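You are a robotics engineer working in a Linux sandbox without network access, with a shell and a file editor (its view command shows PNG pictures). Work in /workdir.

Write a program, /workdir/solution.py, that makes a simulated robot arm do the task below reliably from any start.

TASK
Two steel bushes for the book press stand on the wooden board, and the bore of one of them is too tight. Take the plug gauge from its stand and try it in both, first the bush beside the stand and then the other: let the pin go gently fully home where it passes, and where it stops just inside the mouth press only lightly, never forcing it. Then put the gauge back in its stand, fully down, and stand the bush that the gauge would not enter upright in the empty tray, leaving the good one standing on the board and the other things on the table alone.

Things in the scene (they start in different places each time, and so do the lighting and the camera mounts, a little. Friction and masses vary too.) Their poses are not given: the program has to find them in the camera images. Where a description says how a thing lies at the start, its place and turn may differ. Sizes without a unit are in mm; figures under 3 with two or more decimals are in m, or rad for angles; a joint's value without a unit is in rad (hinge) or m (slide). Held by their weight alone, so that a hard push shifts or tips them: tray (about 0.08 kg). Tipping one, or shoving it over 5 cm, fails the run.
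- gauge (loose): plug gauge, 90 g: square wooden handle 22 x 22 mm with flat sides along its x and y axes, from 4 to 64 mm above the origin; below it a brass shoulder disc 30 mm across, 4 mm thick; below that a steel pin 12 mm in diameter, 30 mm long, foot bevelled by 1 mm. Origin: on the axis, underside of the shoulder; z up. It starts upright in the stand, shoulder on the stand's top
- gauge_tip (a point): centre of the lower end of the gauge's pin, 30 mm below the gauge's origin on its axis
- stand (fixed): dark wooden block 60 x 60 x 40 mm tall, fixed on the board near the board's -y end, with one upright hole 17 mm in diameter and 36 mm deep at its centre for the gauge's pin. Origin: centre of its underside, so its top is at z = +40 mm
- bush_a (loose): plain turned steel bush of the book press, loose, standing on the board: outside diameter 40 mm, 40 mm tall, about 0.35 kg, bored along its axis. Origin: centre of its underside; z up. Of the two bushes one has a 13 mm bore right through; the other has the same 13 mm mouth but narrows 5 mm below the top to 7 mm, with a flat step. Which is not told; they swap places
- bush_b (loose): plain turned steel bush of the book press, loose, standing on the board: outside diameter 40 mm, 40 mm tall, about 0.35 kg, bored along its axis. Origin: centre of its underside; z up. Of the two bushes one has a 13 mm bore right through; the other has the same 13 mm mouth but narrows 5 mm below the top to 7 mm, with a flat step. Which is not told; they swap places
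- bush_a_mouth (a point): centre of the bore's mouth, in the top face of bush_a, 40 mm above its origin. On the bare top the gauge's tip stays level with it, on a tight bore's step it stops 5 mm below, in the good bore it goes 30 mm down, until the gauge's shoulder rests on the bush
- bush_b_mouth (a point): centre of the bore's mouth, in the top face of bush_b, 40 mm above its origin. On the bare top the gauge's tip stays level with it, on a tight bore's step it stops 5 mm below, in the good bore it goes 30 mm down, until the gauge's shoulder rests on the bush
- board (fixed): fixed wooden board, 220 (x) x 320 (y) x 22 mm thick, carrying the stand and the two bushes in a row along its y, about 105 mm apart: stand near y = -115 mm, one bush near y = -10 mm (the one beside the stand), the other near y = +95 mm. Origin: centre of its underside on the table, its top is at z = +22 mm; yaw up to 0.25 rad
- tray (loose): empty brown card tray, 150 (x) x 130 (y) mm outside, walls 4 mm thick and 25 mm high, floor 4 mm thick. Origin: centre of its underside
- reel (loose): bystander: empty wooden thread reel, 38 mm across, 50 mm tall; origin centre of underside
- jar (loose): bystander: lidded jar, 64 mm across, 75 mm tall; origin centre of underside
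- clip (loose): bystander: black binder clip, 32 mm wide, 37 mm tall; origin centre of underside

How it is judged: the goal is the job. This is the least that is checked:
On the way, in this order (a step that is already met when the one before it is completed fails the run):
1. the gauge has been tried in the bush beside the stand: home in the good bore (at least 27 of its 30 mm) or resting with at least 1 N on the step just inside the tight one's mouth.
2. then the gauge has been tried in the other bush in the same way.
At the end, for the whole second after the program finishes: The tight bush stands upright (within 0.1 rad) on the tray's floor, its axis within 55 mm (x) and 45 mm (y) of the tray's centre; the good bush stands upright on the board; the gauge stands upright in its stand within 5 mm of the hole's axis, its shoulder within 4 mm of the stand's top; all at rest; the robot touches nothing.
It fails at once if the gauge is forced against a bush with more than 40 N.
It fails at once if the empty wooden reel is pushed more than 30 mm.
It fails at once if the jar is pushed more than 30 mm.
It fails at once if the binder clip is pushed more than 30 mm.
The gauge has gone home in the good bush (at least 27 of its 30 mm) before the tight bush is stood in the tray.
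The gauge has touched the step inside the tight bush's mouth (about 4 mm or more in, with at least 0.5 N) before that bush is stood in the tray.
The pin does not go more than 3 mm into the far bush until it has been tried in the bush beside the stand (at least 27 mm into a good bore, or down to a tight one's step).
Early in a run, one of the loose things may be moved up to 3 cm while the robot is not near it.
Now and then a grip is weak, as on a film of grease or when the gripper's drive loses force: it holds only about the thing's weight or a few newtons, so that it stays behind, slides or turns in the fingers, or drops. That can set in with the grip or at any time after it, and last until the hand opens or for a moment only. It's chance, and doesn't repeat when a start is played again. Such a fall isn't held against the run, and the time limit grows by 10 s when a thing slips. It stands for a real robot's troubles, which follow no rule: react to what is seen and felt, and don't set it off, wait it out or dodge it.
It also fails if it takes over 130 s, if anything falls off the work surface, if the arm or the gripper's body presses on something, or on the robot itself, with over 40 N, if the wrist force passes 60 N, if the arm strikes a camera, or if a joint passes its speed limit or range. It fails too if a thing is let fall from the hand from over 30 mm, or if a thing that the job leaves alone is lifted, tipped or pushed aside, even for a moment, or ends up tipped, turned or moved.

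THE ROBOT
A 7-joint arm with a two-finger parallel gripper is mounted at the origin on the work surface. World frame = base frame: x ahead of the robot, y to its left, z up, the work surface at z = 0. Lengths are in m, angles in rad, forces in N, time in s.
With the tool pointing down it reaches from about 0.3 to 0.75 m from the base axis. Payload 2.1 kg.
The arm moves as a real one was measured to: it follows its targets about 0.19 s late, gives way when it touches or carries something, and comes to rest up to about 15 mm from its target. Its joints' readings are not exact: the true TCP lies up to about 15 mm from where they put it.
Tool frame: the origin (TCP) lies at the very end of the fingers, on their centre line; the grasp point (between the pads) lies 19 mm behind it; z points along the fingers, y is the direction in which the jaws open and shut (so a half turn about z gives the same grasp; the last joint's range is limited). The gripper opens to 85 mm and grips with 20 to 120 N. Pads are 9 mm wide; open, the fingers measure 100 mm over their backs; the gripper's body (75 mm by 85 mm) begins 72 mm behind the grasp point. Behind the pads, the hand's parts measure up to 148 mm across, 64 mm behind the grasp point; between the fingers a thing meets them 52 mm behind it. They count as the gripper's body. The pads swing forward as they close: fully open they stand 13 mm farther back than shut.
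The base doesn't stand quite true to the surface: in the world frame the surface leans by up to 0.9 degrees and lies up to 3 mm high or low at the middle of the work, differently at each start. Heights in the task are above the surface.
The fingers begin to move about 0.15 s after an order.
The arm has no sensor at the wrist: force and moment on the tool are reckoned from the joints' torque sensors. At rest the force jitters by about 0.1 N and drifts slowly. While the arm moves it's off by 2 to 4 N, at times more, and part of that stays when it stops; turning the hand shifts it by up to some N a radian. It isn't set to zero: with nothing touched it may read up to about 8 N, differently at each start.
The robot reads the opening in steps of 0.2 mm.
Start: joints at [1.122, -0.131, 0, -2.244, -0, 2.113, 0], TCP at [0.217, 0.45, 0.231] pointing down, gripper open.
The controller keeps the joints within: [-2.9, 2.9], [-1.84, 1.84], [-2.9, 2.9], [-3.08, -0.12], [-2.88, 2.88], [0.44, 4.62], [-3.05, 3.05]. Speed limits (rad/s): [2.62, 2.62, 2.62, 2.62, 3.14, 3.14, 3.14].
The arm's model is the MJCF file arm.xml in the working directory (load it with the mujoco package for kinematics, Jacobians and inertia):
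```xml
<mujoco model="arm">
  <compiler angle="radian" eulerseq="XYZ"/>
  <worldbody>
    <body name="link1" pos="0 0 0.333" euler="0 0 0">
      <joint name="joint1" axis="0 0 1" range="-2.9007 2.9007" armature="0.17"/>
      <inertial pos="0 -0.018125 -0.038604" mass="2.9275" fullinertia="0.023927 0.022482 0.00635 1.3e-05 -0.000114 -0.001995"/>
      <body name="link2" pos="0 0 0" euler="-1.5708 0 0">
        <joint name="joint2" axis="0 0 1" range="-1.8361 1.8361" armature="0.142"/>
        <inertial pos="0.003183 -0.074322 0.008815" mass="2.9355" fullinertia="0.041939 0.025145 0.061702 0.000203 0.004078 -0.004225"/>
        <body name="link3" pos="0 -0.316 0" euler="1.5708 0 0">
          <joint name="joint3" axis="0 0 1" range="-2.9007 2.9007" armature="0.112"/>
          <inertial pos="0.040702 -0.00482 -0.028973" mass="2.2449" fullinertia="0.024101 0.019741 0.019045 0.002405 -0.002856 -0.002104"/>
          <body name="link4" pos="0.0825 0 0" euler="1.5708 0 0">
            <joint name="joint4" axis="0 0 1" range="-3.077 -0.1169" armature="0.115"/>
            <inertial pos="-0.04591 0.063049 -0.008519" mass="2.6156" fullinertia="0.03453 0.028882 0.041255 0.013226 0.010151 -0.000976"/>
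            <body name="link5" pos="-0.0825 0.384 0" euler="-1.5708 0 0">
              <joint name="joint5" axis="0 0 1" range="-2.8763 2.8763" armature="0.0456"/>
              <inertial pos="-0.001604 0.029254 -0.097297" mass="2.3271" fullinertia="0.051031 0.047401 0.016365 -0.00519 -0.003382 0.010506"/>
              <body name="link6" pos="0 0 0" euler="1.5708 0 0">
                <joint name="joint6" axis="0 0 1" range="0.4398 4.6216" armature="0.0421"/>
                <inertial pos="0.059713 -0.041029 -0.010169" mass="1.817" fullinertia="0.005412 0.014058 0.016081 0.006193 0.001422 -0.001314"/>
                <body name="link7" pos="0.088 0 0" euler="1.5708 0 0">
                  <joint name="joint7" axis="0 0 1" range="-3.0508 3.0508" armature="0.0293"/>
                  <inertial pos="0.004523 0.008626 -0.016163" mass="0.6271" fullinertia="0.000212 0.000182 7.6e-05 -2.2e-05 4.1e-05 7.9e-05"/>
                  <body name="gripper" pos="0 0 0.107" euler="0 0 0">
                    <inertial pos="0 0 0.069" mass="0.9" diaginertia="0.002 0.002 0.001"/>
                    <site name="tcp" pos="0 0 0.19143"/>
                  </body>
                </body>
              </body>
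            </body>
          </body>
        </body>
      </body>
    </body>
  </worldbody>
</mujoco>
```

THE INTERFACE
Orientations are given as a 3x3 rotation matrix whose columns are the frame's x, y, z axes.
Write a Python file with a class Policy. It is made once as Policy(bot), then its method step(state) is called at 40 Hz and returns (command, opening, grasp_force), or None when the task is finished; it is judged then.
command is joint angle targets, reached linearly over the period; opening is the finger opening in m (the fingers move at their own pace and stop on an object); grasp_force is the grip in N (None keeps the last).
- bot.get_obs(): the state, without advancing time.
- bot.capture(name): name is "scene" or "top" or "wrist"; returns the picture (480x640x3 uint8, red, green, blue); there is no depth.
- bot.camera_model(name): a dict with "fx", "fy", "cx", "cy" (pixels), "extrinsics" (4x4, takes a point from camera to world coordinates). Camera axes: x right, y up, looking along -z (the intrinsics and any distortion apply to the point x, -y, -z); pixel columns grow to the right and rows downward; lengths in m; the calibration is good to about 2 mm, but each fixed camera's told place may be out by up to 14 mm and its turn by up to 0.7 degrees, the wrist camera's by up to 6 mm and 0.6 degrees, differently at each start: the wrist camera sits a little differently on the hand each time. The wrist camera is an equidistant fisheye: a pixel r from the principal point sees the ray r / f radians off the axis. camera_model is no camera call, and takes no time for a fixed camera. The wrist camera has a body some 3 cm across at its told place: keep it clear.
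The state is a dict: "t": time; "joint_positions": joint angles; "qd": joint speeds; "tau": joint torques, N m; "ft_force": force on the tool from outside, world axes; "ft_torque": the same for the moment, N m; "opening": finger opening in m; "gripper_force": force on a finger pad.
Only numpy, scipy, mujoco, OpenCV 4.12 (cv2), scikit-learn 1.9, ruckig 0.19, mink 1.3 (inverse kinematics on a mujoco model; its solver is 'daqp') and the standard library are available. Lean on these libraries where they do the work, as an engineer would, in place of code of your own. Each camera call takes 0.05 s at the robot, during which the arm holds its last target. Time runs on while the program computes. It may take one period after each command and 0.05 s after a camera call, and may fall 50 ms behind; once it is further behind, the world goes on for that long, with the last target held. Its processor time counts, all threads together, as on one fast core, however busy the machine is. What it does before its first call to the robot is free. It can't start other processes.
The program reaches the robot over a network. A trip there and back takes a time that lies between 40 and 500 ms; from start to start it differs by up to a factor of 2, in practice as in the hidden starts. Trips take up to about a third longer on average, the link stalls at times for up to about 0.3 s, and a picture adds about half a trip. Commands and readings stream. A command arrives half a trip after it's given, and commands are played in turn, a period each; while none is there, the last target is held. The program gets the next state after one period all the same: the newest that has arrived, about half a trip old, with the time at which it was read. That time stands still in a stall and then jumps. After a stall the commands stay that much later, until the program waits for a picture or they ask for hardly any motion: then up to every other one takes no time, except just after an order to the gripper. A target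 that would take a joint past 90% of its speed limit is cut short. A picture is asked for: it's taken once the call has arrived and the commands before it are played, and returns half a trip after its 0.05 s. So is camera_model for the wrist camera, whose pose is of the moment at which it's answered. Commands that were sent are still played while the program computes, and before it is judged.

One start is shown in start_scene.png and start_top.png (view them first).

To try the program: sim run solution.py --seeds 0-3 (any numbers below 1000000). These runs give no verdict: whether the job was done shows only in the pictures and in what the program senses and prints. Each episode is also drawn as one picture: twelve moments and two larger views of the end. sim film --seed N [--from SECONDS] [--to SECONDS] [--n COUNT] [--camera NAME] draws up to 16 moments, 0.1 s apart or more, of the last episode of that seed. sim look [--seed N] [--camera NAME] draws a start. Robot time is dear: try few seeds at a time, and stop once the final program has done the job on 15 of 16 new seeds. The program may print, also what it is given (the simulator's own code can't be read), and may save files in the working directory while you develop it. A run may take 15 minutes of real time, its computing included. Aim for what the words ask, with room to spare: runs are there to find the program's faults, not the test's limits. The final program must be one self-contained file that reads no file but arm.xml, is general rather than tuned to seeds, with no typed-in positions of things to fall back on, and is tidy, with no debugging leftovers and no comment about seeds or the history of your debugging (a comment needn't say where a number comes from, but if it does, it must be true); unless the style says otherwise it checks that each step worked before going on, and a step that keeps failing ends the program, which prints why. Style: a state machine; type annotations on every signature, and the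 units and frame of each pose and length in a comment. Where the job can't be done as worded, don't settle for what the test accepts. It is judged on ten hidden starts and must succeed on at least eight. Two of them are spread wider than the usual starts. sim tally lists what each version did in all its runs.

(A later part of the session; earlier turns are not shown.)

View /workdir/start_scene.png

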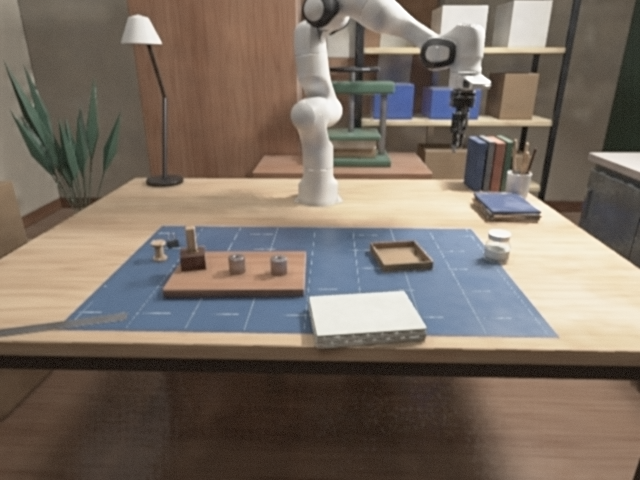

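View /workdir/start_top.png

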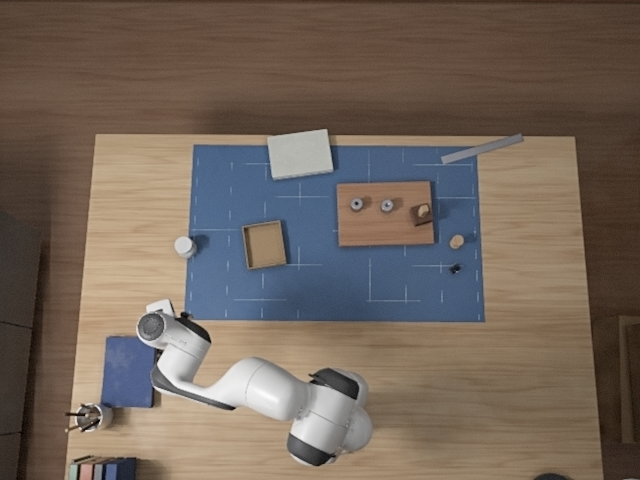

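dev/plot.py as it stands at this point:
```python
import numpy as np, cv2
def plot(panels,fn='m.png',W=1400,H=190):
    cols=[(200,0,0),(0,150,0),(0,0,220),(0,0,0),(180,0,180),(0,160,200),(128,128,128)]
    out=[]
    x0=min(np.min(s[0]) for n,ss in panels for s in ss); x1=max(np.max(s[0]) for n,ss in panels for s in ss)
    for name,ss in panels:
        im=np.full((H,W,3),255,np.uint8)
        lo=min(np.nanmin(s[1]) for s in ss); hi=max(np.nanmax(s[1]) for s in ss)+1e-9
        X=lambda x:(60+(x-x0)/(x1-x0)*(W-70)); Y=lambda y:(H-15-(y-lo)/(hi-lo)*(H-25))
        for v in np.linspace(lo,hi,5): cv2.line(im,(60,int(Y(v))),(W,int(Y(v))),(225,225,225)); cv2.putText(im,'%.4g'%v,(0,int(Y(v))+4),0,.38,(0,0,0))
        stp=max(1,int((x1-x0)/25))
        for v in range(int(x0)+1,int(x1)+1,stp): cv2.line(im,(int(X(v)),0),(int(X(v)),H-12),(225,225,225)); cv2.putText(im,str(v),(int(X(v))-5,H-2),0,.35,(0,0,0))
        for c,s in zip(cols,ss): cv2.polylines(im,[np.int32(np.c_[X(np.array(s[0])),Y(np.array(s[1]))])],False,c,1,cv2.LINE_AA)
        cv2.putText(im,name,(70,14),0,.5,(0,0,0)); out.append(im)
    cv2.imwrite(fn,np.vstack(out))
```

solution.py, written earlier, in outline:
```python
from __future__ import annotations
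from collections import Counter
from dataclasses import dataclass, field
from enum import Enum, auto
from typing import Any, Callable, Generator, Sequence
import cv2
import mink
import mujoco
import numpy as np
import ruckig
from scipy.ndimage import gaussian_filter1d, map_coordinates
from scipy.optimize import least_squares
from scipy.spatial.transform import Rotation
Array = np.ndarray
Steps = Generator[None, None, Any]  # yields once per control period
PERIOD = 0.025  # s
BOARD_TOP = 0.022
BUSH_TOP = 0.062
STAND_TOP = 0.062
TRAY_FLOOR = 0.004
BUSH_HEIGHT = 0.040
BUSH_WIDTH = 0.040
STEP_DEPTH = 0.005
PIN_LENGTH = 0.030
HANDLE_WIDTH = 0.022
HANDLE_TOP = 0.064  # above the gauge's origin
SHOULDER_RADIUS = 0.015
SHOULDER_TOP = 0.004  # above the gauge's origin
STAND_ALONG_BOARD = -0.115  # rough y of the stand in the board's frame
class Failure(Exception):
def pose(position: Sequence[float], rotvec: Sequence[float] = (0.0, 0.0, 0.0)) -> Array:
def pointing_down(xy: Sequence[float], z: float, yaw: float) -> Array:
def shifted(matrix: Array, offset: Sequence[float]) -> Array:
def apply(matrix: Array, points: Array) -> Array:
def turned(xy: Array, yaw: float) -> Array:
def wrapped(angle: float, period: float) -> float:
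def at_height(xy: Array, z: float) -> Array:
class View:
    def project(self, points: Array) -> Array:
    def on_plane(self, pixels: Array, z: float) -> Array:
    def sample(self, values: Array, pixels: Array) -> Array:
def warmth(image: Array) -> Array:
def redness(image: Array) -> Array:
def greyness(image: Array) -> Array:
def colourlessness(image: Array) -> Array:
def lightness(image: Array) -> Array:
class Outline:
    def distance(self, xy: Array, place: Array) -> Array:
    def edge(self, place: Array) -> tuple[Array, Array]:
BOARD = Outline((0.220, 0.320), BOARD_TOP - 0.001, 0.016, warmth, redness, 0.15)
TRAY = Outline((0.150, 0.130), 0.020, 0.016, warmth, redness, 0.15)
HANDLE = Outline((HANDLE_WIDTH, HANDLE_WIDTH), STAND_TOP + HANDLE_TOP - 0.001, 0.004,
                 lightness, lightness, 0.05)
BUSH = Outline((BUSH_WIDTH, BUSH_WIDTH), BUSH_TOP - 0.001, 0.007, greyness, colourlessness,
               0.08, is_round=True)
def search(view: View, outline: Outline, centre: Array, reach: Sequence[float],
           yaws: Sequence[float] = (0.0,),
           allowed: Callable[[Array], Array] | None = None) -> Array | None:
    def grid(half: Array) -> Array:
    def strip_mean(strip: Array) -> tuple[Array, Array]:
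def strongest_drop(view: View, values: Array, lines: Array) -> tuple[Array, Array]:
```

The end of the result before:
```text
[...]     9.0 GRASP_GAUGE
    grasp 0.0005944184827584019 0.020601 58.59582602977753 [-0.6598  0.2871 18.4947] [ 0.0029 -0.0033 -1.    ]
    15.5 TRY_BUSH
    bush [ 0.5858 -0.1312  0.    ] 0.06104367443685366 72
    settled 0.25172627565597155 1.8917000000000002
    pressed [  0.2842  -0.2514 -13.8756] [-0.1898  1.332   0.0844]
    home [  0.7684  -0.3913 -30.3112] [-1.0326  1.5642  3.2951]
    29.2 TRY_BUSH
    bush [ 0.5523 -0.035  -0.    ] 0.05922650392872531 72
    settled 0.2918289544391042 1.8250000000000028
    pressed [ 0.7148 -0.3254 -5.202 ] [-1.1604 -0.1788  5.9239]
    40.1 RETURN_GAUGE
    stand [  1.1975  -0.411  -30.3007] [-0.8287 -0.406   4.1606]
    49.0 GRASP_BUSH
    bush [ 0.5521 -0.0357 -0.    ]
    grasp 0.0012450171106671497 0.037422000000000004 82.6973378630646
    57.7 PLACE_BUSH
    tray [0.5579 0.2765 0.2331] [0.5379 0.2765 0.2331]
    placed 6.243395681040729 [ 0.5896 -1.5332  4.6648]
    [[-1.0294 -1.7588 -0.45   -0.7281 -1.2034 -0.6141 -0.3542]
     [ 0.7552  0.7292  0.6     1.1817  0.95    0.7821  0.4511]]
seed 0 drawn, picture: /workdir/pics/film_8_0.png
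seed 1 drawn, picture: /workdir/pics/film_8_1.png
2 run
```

```bash
cd /workdir; python - <<'E'
import pickle,cv2,numpy as np
rows=[]
for k in (5941,90840):
    log,pics=pickle.load(open(f'data/run_{k}.pkl','rb'))
    ims=[cv2.resize(p['im'][170:430,260:440,::-1],None,fx=2,fy=2,interpolation=cv2.INTER_CUBIC) for p in pics[4:]]
    rows+=[np.hstack(ims[:5])]
    if k==5941: rows+=[np.hstack([ims[i] for i in (5,6,7,9,10)])]; P=pics
cv2.imwrite('m.png',np.vstack(rows))
cv2.imwrite('m2.png',np.vstack([np.hstack([P[i]['im'][...,::-1] for i in r]) for r in ((6,13),(14,15))]))
E
```

View /workdir/m.png

View /workdir/m2.png

View /workdir/pics/film_8_0.png

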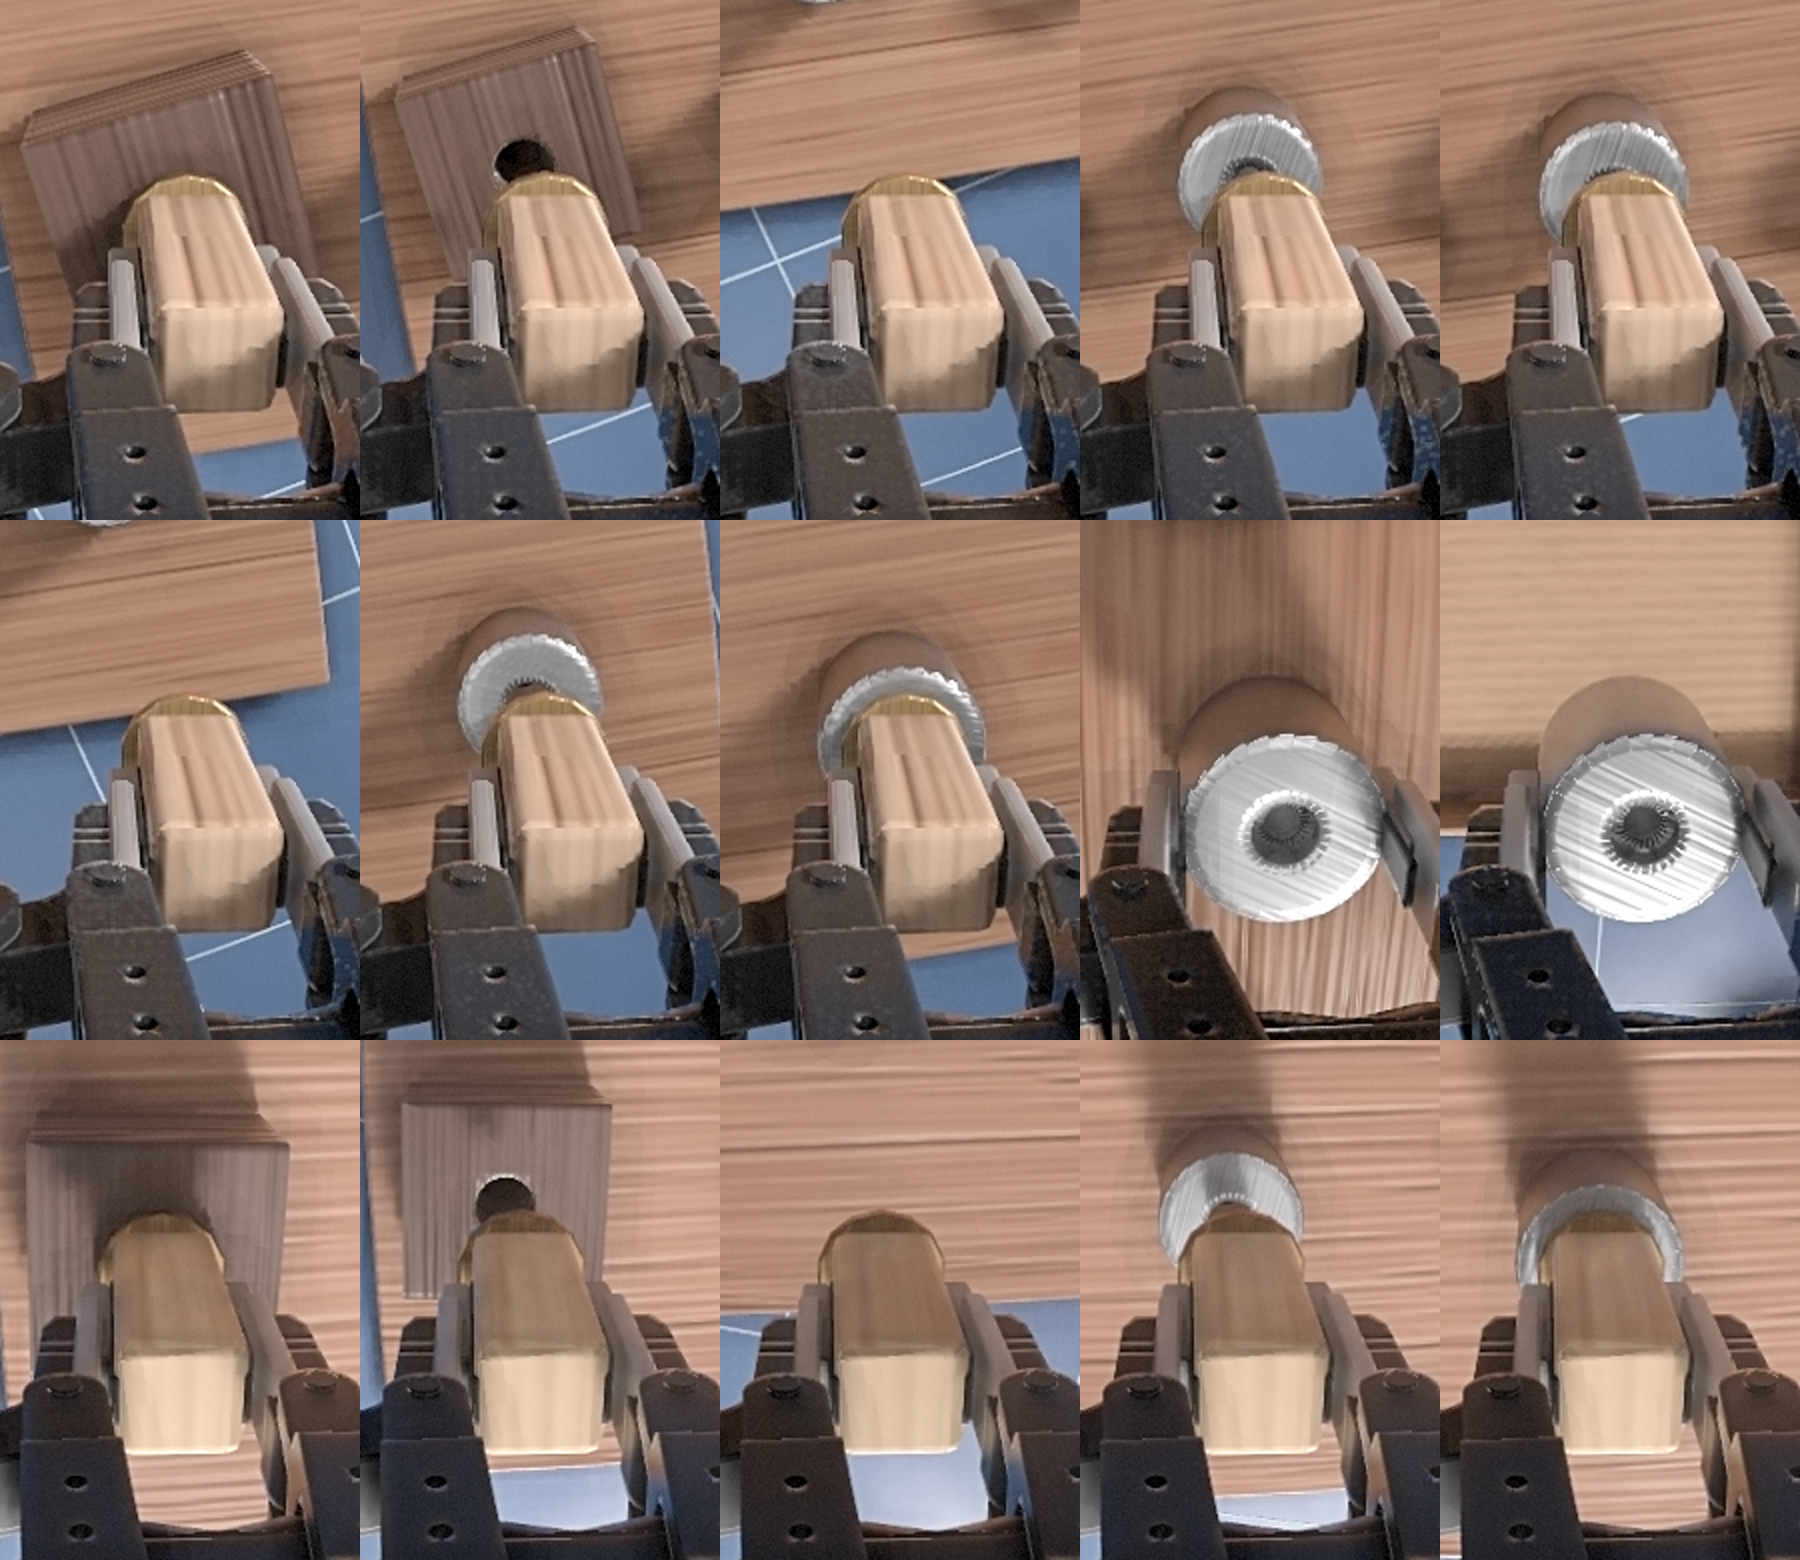

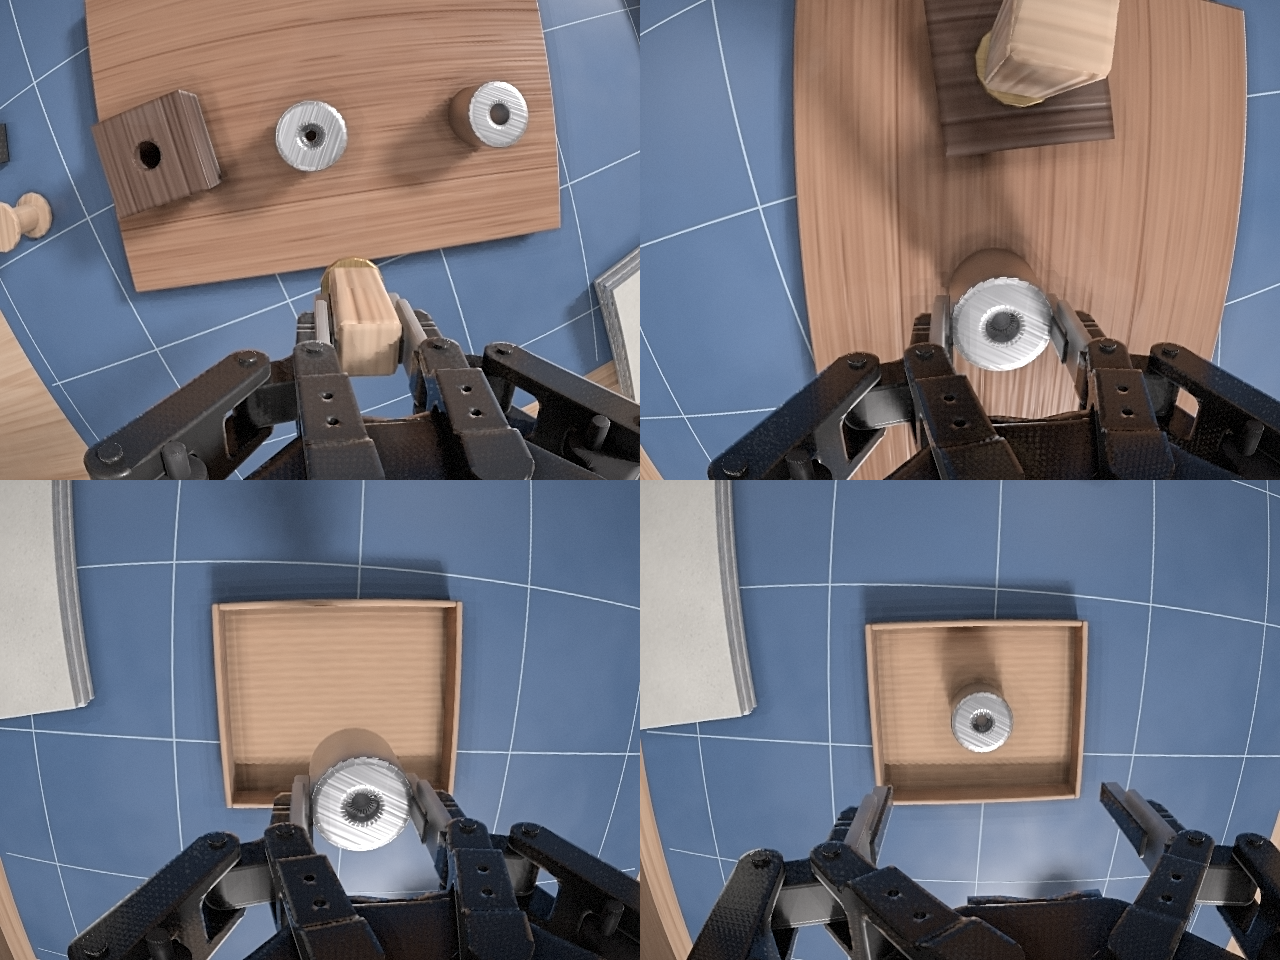

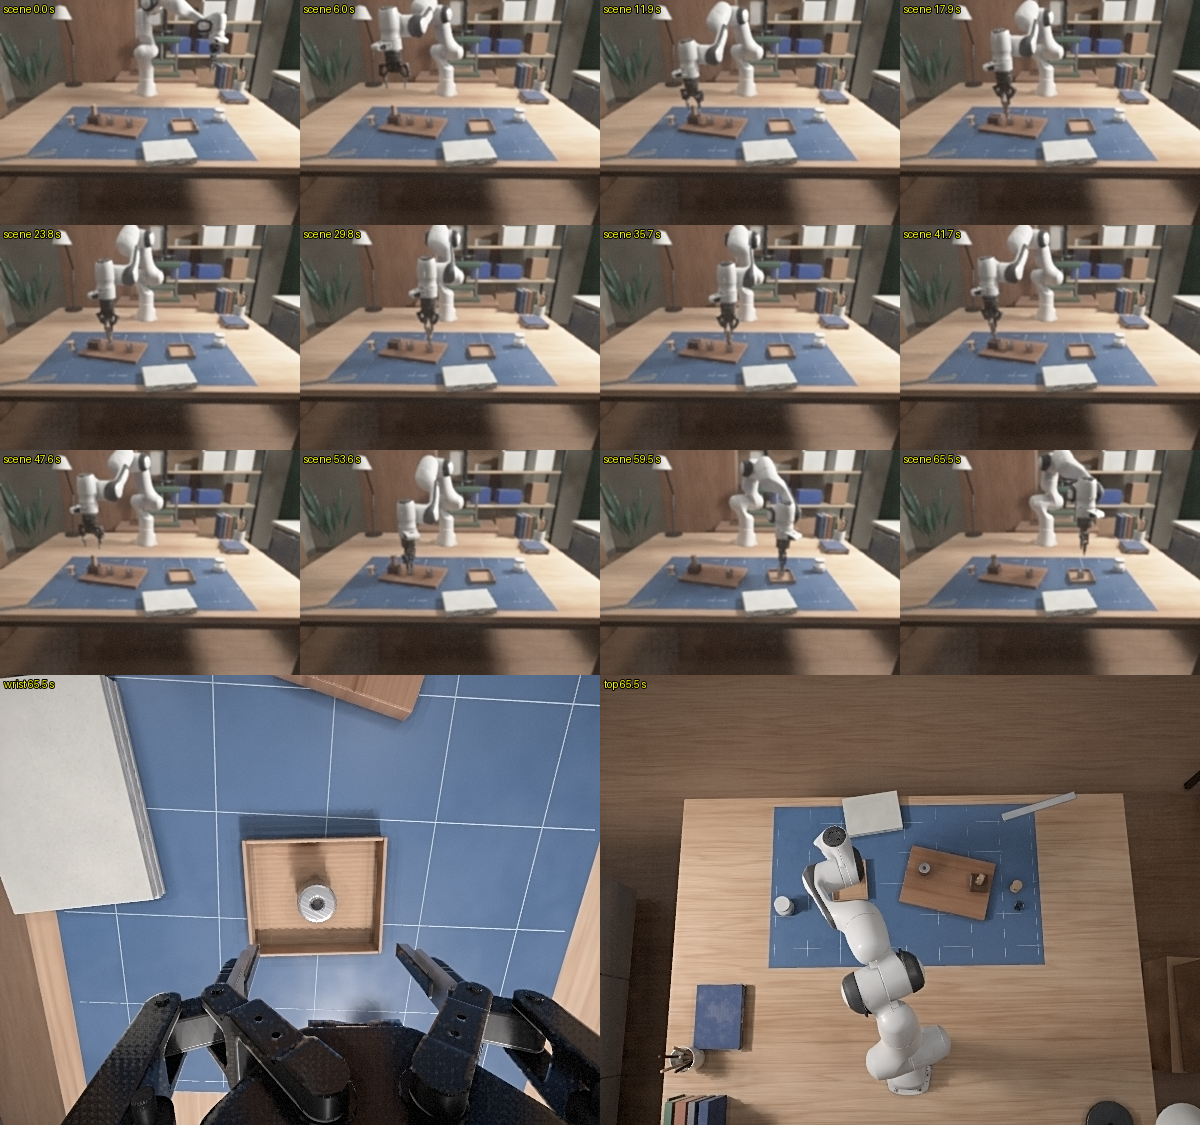

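```bash
cd /workdir; cp dev/run.py dev/ex3.py; cat >> dev/ex3.py <<'E'
_Q=Policy
class Policy(_Q):
    def run(self):
        arm=self.arm
        yield from self.survey()
        g=pointing_down(self.gauge,STAND_TOP+.018,self.gauge[2]); W=pose(np.r_[self.gauge[:2],STAND_TOP],(0,0,self.gauge[2]))
        yield from arm.move(shifted(g,(0,0,.065)))
        for dz,p in [(0,0),(.003,0),(.028,0),(-.008,0),(.005,.08),(0,-.15),(.014,.25)]:
            T=shifted(g,(0,0,dz))@pose((0,0,-.019))@pose((0,0,0),(0,p,0))@pose((0,0,.019))
            yield from arm.move(T,.12); yield from arm.rest(); arm.rebase()
            arm.opening,arm.grip=0,60; yield from arm.hold(.5); yield from arm.rest()
            self.held=np.linalg.inv(arm.tool)@W; T=arm.tool
            yield from self.look(wait=0)
            yield from arm.move(shifted(T,(0,0,.05)),.15); yield from self.look()
            if p==.25: break
            yield from arm.move(shifted(T,(0,0,-.001)),.08); yield from arm.hold(.3)
            arm.opening=.04; yield from arm.hold(.5)
        yield from arm.move(self.camera_over(self.bushes[0],.145,self.gauge[2])@pose((0,0,0),(0,.25,0))); yield from self.look()
        arm.opening=.085; yield from arm.hold(1.5)
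        yield from arm.move(self.camera_over(self.on_board(-.02)+[.05,0],.23,self.board[2])); yield from self.look()
E
sim run dev/ex3.py --seeds 2-3 | grep -v '^    \['
```

```text
seed 2: ran (66.14 s, 0.37 s of it while the program computed)
  peaks (forces smoothed over 0.04 s; joint_speed as a share of its limit): {'wrist_N': 8.1, 'joint_speed': 0.57}
  printed:
    key 54406
    cal [ 1.4223 -1.0189 -2.0925  8.4446 -1.6195  0.7285  2.8852 -5.8514 -3.0356  2.6635  0.0186 -0.9532 -3.6577 -3.2921] 0.05693545320553661 gauge [ 0.6109 -0.2331 -0.6889] 0.12599941090256964
seed 3: ran (61.11 s, 0.3 s of it while the program computed)
  peaks (forces smoothed over 0.04 s; joint_speed as a share of its limit): {'wrist_N': 8.49, 'joint_speed': 0.57}
  printed:
    key 13986
    cal [  6.2932  -0.1921  -1.2805  12.5805  -1.3305  -4.1324   0.0292 -13.5559   1.3179   1.7061  -0.1201   4.2588  -5.2641   1.6646] 0.08824506486245637 gauge [ 0.5655 -0.1627 -0.1521] 0.12565167943385813
seed 2 drawn, picture: /workdir/pics/film_10_2.png
seed 3 drawn, picture: /workdir/pics/film_10_3.png
2 run
```

```bash
cd /workdir; cat > dev/a.py <<'E'
import sys,pickle; sys.path.insert(0,'.')
from solution import *
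lens=dict(fx=430.845,fy=430.845,cx=314.609,cy=236.059)
rows=[];last=[]
for k in (54406,13986):
    log,pics=pickle.load(open(f'data/run_{k}.pkl','rb'));ims=[]
    for p in pics[5:18:2]:
        v=View(None,lens,Calibration(p['cal']).mount(p['told']),True)
        im=cv2.resize(p['im'][190:420,285:415,::-1],None,fx=2,fy=2,interpolation=cv2.INTER_CUBIC)
        P=[(x,y,z) for x,z in ((-.011,.064),(.011,.064),(-.011,.004)) for y in (-.01,0,.01)]+[(-.015*np.cos(a),.015*np.sin(a),0) for a in (-1,-.5,0,.5,1)]
        for u in v.project(apply(p['held'],np.array(P))): cv2.circle(im,tuple(np.int32((u-(285,190))*2+1)),1,(0,255,0),-1)
        ims.append(im)
    rows.append(np.hstack(ims));last.append(pics[-1]['im'][...,::-1])
cv2.imwrite('m.png',np.vstack(rows));cv2.imwrite('m2.png',np.hstack(last))
E
python dev/a.py
```

View /workdir/m.png

View /workdir/m2.png

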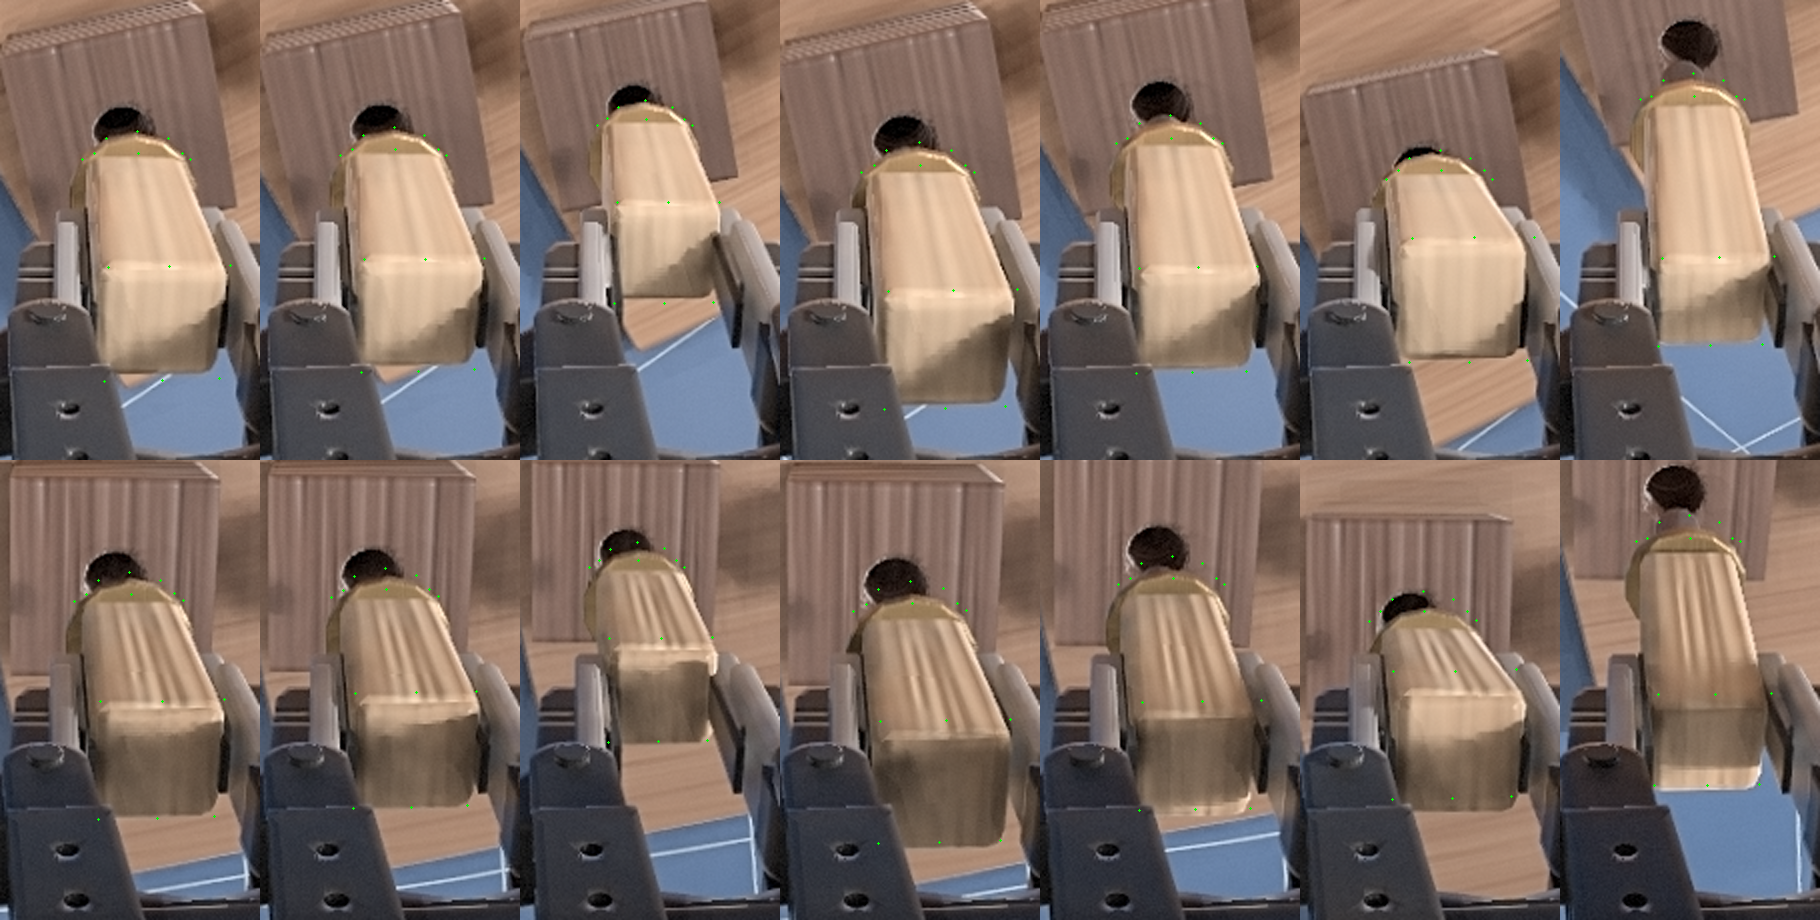

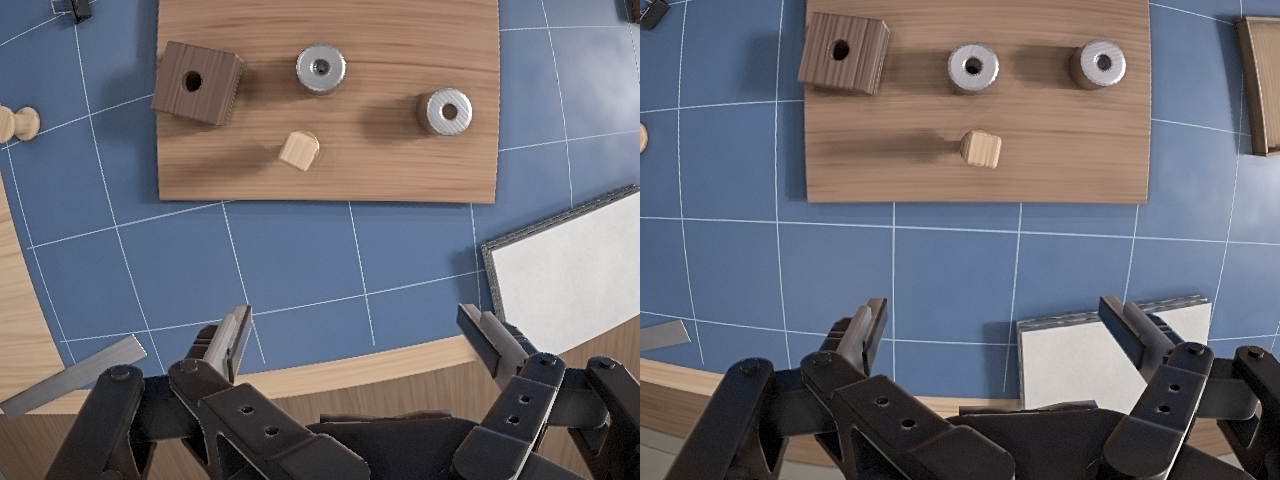

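```bash
cd /workdir; cat > dev/trk.py <<'E'
GRASP_POINT = np.array([0.0, 0.0, -0.019])  # m, tool frame


def slipped(held: Array, slide: float, turn: float) -> Array:
    """The gauge's pose (tool frame) after sliding out (m) and turning between the pads (rad)."""
    return pose(GRASP_POINT, (0.0, turn, 0.0)) @ shifted(held, (0.0, 0.0, slide) - GRASP_POINT)


def measure_slip(view: View, tool: Array, held: Array) -> Array:
    """How far the gauge has slid out (m) and turned (rad) from `held` (tool frame).

    Four of its edges cross the picture: the shoulder's rim, the handle's foot and two sides
    of the handle's top. The slip that lays them on the strongest edges is taken.
    `tool` is the tool pose (table frame) at which the picture was taken.
    """
    across = np.linspace(-0.006, 0.006, 7)
    rim = np.linspace(-0.6, 0.6, 7)
    edges = np.array([  # m, gauge frame, allowing for the rounded corners
        [(-0.0145 * np.cos(a), 0.0145 * np.sin(a), 0.0005) for a in rim],
        [(-0.0110, y, SHOULDER_TOP) for y in across],
        [(-0.0105, y, HANDLE_TOP - 0.0005) for y in across],
        [(0.0102, y, HANDLE_TOP - 0.0003) for y in across]])
    slides, turns = np.arange(-0.016, 0.0401, 0.0005), np.arange(-0.4, 0.401, 0.01)
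    points = apply(held, edges) + slides[:, None, None, None] * (0.0, 0.0, 1.0) - GRASP_POINT
    pixels = np.array([view.project(apply(tool @ pose(GRASP_POINT, (0.0, turn, 0.0)), points))
                       for turn in turns], np.float32)
    colour = np.log(cv2.GaussianBlur(view.image, (0, 0), 1.2) + 20.0)
    colour = np.dstack([colour[..., 1], 3 * (colour[..., 0] - colour[..., 1]),
                        3 * (colour[..., 1] - colour[..., 2])])
    slopes = cv2.remap(np.gradient(colour, axis=0), pixels.reshape(len(turns), -1, 2), None,
                       cv2.INTER_LINEAR).reshape(pixels.shape[:-1] + (3,))
    strength = np.linalg.norm(slopes.mean(axis=-2), axis=-1)
    score = np.log(np.minimum(strength, 0.12) + 0.01).sum(axis=-1) - 3.0 * np.abs(turns)[:, None]
    best_turn, best_slide = np.unravel_index(np.argmax(cv2.blur(score, (3, 1))), score.shape)
    return np.array([slides[best_slide], turns[best_turn]])
E
cat > dev/a.py <<'E'
import sys,pickle,time; sys.path.insert(0,'.')
from solution import *
exec(open('dev/trk.py').read())
np.set_printoptions(precision=1,suppress=True)
lens=dict(fx=430.845,fy=430.845,cx=314.609,cy=236.059)
for k in (54406,13986,5941,90840):
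    log,pics=pickle.load(open(f'data/run_{k}.pkl','rb'));h=pics[4]['held'];H=pose((h[0,3],0,h[2,3]),(0,0,0))@np.diag([1,-1,-1,1.]);print(k)
    for p in pics[4:19 if k in(54406,13986) else 12]:
        v=View(p['im'].astype(np.float32),lens,Calibration(p['cal']).mount(p['told']),True)
        t=time.time();s=measure_slip(v,np.eye(4),H);t=time.time()-t
        tip=np.array([0,0,-.03]);hh=p['held'] if p['held'] is not None else h
        print(s*1e3,(apply(slipped(H,*s),tip)-apply(hh,tip))*1e3,'%.2f'%t)
E
OMP_NUM_THREADS=1 python dev/a.py
```

```text
54406
[-0.5 30. ] [ 2.   0.4 -0.5] 0.04
[ -14. -260.] [-13.8   0.4 -15.9] 0.03
[ 2.5 30. ] [ 2.   0.  -0.7] 0.03
[ -12.5 -260. ] [-14.3   0.  -17.6] 0.03
[29.5 20. ] [ 1.8 -0.2  0.1] 0.03
[30. 20.] [ 1.8 -0.2  0.6] 0.03
[-11.  40.] [ 2.1  0.1 -2.7] 0.03
[-11.  40.] [ 2.1  0.1 -2.7] 0.03
[  3. -30.] [ 2.8 -1.1 -2.3] 0.03
[  3. -40.] [ 2.1 -1.1 -2.3] 0.03
[  0. 160.] [ 1.2  1.6 -0.3] 0.03
[-14.  10.] [ -9.1   1.6 -13.5] 0.03
[  12.5 -190. ] [ 4.2 -0.1 -0.9] 0.03
[  12.5 -200. ] [ 3.4 -0.1 -1. ] 0.03
[  13. -190.] [ 4.1 -0.1 -0.4] 0.03
13986
[-2.5 40. ] [ 2.6  0.2 -2.5] 0.03
[-2. 30.] [ 2.   0.2 -2. ] 0.03
[ 0.5 40. ] [ 2.8 -0.5 -3.3] 0.03
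[ 0.5 40. ] [ 2.8 -0.5 -3.3] 0.03
[27.5 30. ] [ 3.3 -0.6 -1.8] 0.03
[27.5 30. ] [ 3.3 -0.6 -1.8] 0.03
[-15.  80.] [ 4.4 -0.2 -7.2] 0.03
[-14.5  70. ] [ 3.9 -0.2 -6.7] 0.03
[ -3.5 -40. ] [ 2.6  1.2 -9. ] 0.03
[ -3.5 -40. ] [ 2.6  1.2 -9. ] 0.03
[-12.5 220. ] [  2.6  -1.1 -13.2] 0.03
[ -3. 100.] [-3.  -1.1 -2.8] 0.03
[  10.5 -180. ] [ 5.2  0.9 -3.2] 0.03
[  10. -190.] [ 4.6  0.9 -3.8] 0.03
[  10. -190.] [ 4.6  0.9 -3.8] 0.03
5941
[ -16. -240.] [-12.2   0.  -17.6] 0.03
[ -15. -260.] [-13.5   0.  -16.9] 0.03
[ -15. -240.] [-12.5   0.  -16.6] 0.03
[ -15. -260.] [-13.5   0.  -16.9] 0.03
[ -14.5 -270. ] [-14.1   0.  -16.5] 0.03
[ -14.5 -250. ] [-13.1   0.  -16.3] 0.03
[ -15. -260.] [-13.5   0.  -16.9] 0.03
[ -14.5 -260. ] [-13.6   0.  -16.4] 0.03
90840
[-2. 20.] [ 1.4  0.  -2. ] 0.03
[ -4.5 -10. ] [-0.5  0.  -4.5] 0.03
[-1.5 20. ] [ 1.4  0.  -1.5] 0.03
[-2. 20.] [ 1.4  0.  -2. ] 0.03
[-2. 20.] [ 1.4  0.  -2. ] 0.03
[-1.5 20. ] [ 1.4  0.  -1.5] 0.03
[-2. 20.] [ 1.4  0.  -2. ] 0.03
[ -4.5 -10. ] [-0.5  0.  -4.5] 0.03
```

```bash
cd /workdir; cat > dev/b.py <<'E'
import sys,pickle,time; sys.path.insert(0,'.');sys.path.insert(0,'dev')
from solution import *; from plot import plot
lens=dict(fx=430.845,fy=430.845,cx=314.609,cy=236.059);PP=[]
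for k in (54406,13986,5941,90840):
  log,pics=pickle.load(open(f'data/run_{k}.pkl','rb'))
  for p in pics[4:6]:
    h=p['held'];v=View(p['im'].astype(np.float32),lens,Calibration(p['cal']).mount(p['told']),True)
    e=v.project(apply(h,np.array([(-.015,0,0),(-.015,0,.004),(-.011,0,.004),(-.011,0,.064),(.011,0,.064)])))
    vs=np.arange(240,395);us=np.interp(vs,e[:,1],e[:,0]);c=np.log(np.array([v.image[a,int(u)-6:int(u)+7].mean(0) for a,u in zip(vs,us)])+20)
    PP.append((str(k),[(vs,(c[:,1]-5)/2),(vs,c[:,0]-c[:,1]),(vs,c[:,1]-c[:,2])]+[([x,x],[-.2,.6]) for x in e[[0,2,3,4],1]]))
plot(PP,H=170)
E
python dev/b.py
```

View /workdir/m.png

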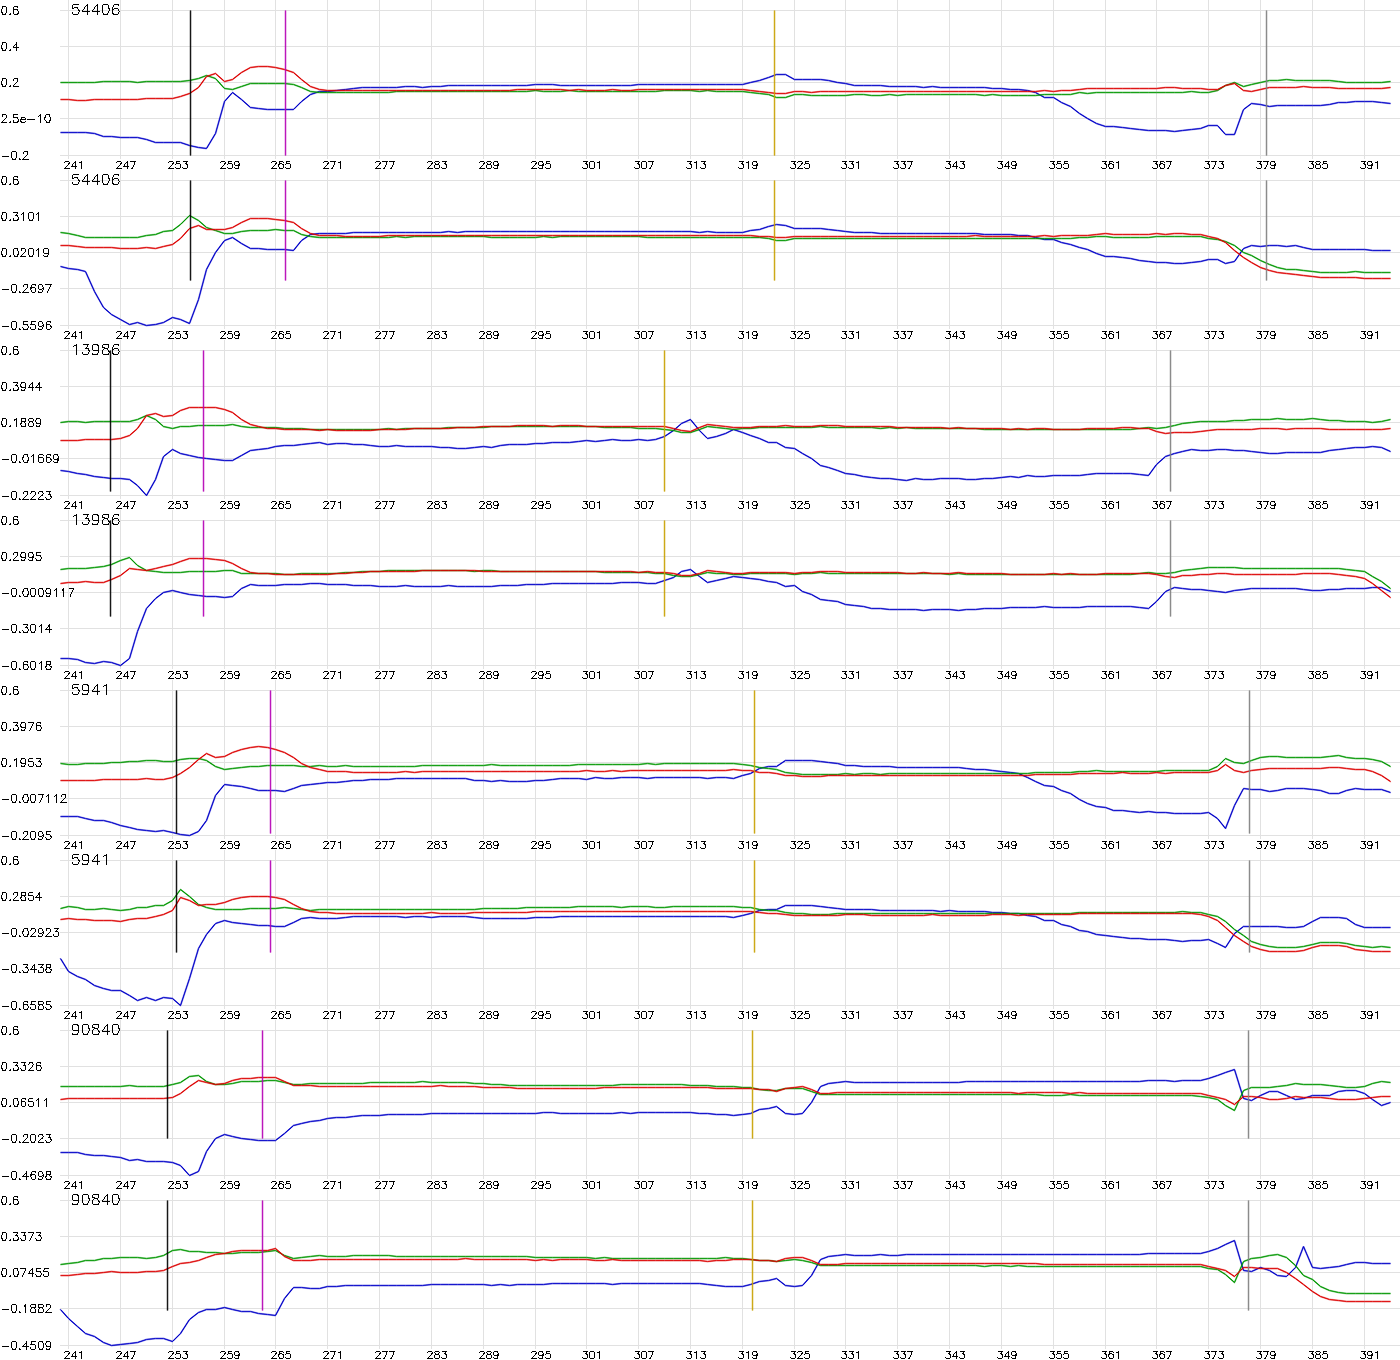

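```bash
cd /workdir; cat > dev/trk.py <<'E'
GRASP_POINT = np.array([0.0, 0.0, -0.019])  # m, tool frame


def slipped(held: Array, slide: float, turn: float) -> Array:
    """The gauge's pose (tool frame) after sliding out (m) and turning between the pads (rad)."""
    return pose(GRASP_POINT, (0.0, turn, 0.0)) @ shifted(held, (0.0, 0.0, slide) - GRASP_POINT)


def measure_slip(view: View, tool: Array, held: Array, expected: Array) -> Array:
    """How far the gauge seems to have slid out (m) and turned (rad) from `held` (tool frame).

    Three of its edges cross the picture: the two that bound the yellow of the shoulder,
    and the far side of the handle's top. The slip that fits them best is taken, the
    `expected` one being favoured. `tool` is the tool pose (table frame) in the picture.
    """
    across = np.linspace(-0.006, 0.006, 7)
    edges = np.array([  # m, gauge frame, allowing for the rounded corners
        [(-np.sqrt(0.0146 ** 2 - y ** 2), y, 0.0) for y in across],
        [(-0.0098, y, SHOULDER_TOP) for y in across],
        [(0.0103, y, HANDLE_TOP - 0.0003) for y in across]])
    slides, turns = np.arange(-0.016, 0.0401, 0.0005), np.arange(-0.4, 0.401, 0.01)
    points = apply(held, edges) + slides[:, None, None, None] * (0.0, 0.0, 1.0) - GRASP_POINT
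    pixels = np.array([view.project(apply(tool @ pose(GRASP_POINT, (0.0, turn, 0.0)), points))
                       for turn in turns], np.float32)
    red, green, blue = cv2.split(np.log(cv2.GaussianBlur(view.image, (0, 0), 1.0) + 20.0))
    colour = np.dstack([green, 3 * (red - green), 3 * (green - blue)])
    slopes = cv2.remap(np.gradient(colour, axis=0), pixels.reshape(len(turns), -1, 2), None,
                       cv2.INTER_LINEAR).reshape(pixels.shape[:-1] + (3,)).mean(axis=-2)
    strengths = np.array([slopes[..., 0, 2], -slopes[..., 1, 2],
                          np.linalg.norm(slopes[..., 2, :], axis=-1)])
    score = np.log(np.maximum(strengths, 0.0) / (np.abs(strengths) + 0.06) + 0.1).sum(axis=0)
    surprise = np.hypot((slides - expected[0]) / 0.003, (turns[:, None] - expected[1]) / 0.04)
    score -= 0.6 * np.minimum(surprise, 1.0) ** 2 + 1.5 * np.abs(turns[:, None] - expected[1])
    best_turn, best_slide = np.unravel_index(np.argmax(score), score.shape)
    return np.array([slides[best_slide], turns[best_turn]])
E
sed -i 's/s=measure_slip(v,np.eye(4),H);t=time.time()-t/s=measure_slip(v,np.eye(4),H,s0);t=time.time()-t;s0=s if p is pics[4] else s0/; s/;print(k)/;print(k);s0=np.zeros(2)/' dev/a.py;OMP_NUM_THREADS=1 python dev/a.py
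```

```text
54406
[0.5 0. ] [0.  0.4 0.5] 0.03
[  1. -10.] [-0.7  0.4  1. ] 0.02
[3. 0.] [-0.1  0.  -0.2] 0.03
[  1.5 -20. ] [-1.5  0.  -1.7] 0.03
[29.5  0. ] [-0.2 -0.2  0.1] 0.03
[ 29. -10.] [-1.1 -0.2 -0.4] 0.03
[-9.5 10. ] [ 0.4  0.1 -1.2] 0.03
[-9.  0.] [-0.2  0.1 -0.7] 0.03
[  3.5 -60. ] [ 0.6 -1.1 -1.9] 0.03
[  4. -60.] [ 0.6 -1.1 -1.4] 0.03
[  1. 140.] [-0.   1.6  0.9] 0.02
[  1.5 130. ] [-0.6  1.6  1.5] 0.03
[  13.5 -210. ] [ 2.5 -0.1 -0.2] 0.03
[  13. -220.] [ 1.8 -0.1 -0.9] 0.03
[  13.5 -210. ] [ 2.5 -0.1 -0.2] 0.03
13986
[-1. 10.] [ 0.7  0.2 -1. ] 0.02
[-1. 10.] [ 0.7  0.2 -1. ] 0.02
[ 1. 20.] [ 1.4 -0.5 -2.7] 0.02
[ 1.5 10. ] [ 0.7 -0.5 -2.2] 0.02
[27.5 10. ] [ 1.4 -0.6 -1.8] 0.02
[27.  0.] [ 0.4 -0.6 -2.3] 0.02
[-13.  50.] [ 2.9 -0.2 -5.1] 0.02
[-16. -40.] [-1.9 -0.2 -8.1] 0.02
[3.5 0. ] [ 5.1  1.2 -1.9] 0.03
[ -2.5 -60. ] [ 1.2  1.2 -8.1] 0.02
[ -9.5 190. ] [ 1.6 -1.1 -9.9] 0.02
[ -8.5 180. ] [ 1.2 -1.1 -8.9] 0.02
[  17.5 -140. ] [7.3 0.9 4.3] 0.02
[  10.5 -210. ] [ 2.9  0.9 -3.7] 0.02
[  10.5 -210. ] [ 2.9  0.9 -3.7] 0.02
5941
[-0.5  0. ] [ 0.   0.  -0.5] 0.03
[  0. -10.] [-0.7  0.  -0. ] 0.03
[-0.5  0. ] [ 0.   0.  -0.5] 0.03
[0. 0.] [0. 0. 0.] 0.03
[-0.5  0. ] [ 0.   0.  -0.5] 0.03
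[-0.5  0. ] [ 0.   0.  -0.5] 0.03
[0. 0.] [0. 0. 0.] 0.03
[-0.5  0. ] [ 0.   0.  -0.5] 0.03
90840
[-1.  0.] [ 0.1  0.  -1. ] 0.02
[ -1. -10.] [-0.6  0.  -1. ] 0.02
[-1.  0.] [ 0.1  0.  -1. ] 0.02
[ -1. -10.] [-0.6  0.  -1. ] 0.02
[ -1. -10.] [-0.6  0.  -1. ] 0.02
[-1.  0.] [ 0.1  0.  -1. ] 0.02
[ -1. -10.] [-0.6  0.  -1. ] 0.02
[ -1. -10.] [-0.6  0.  -1. ] 0.02
```

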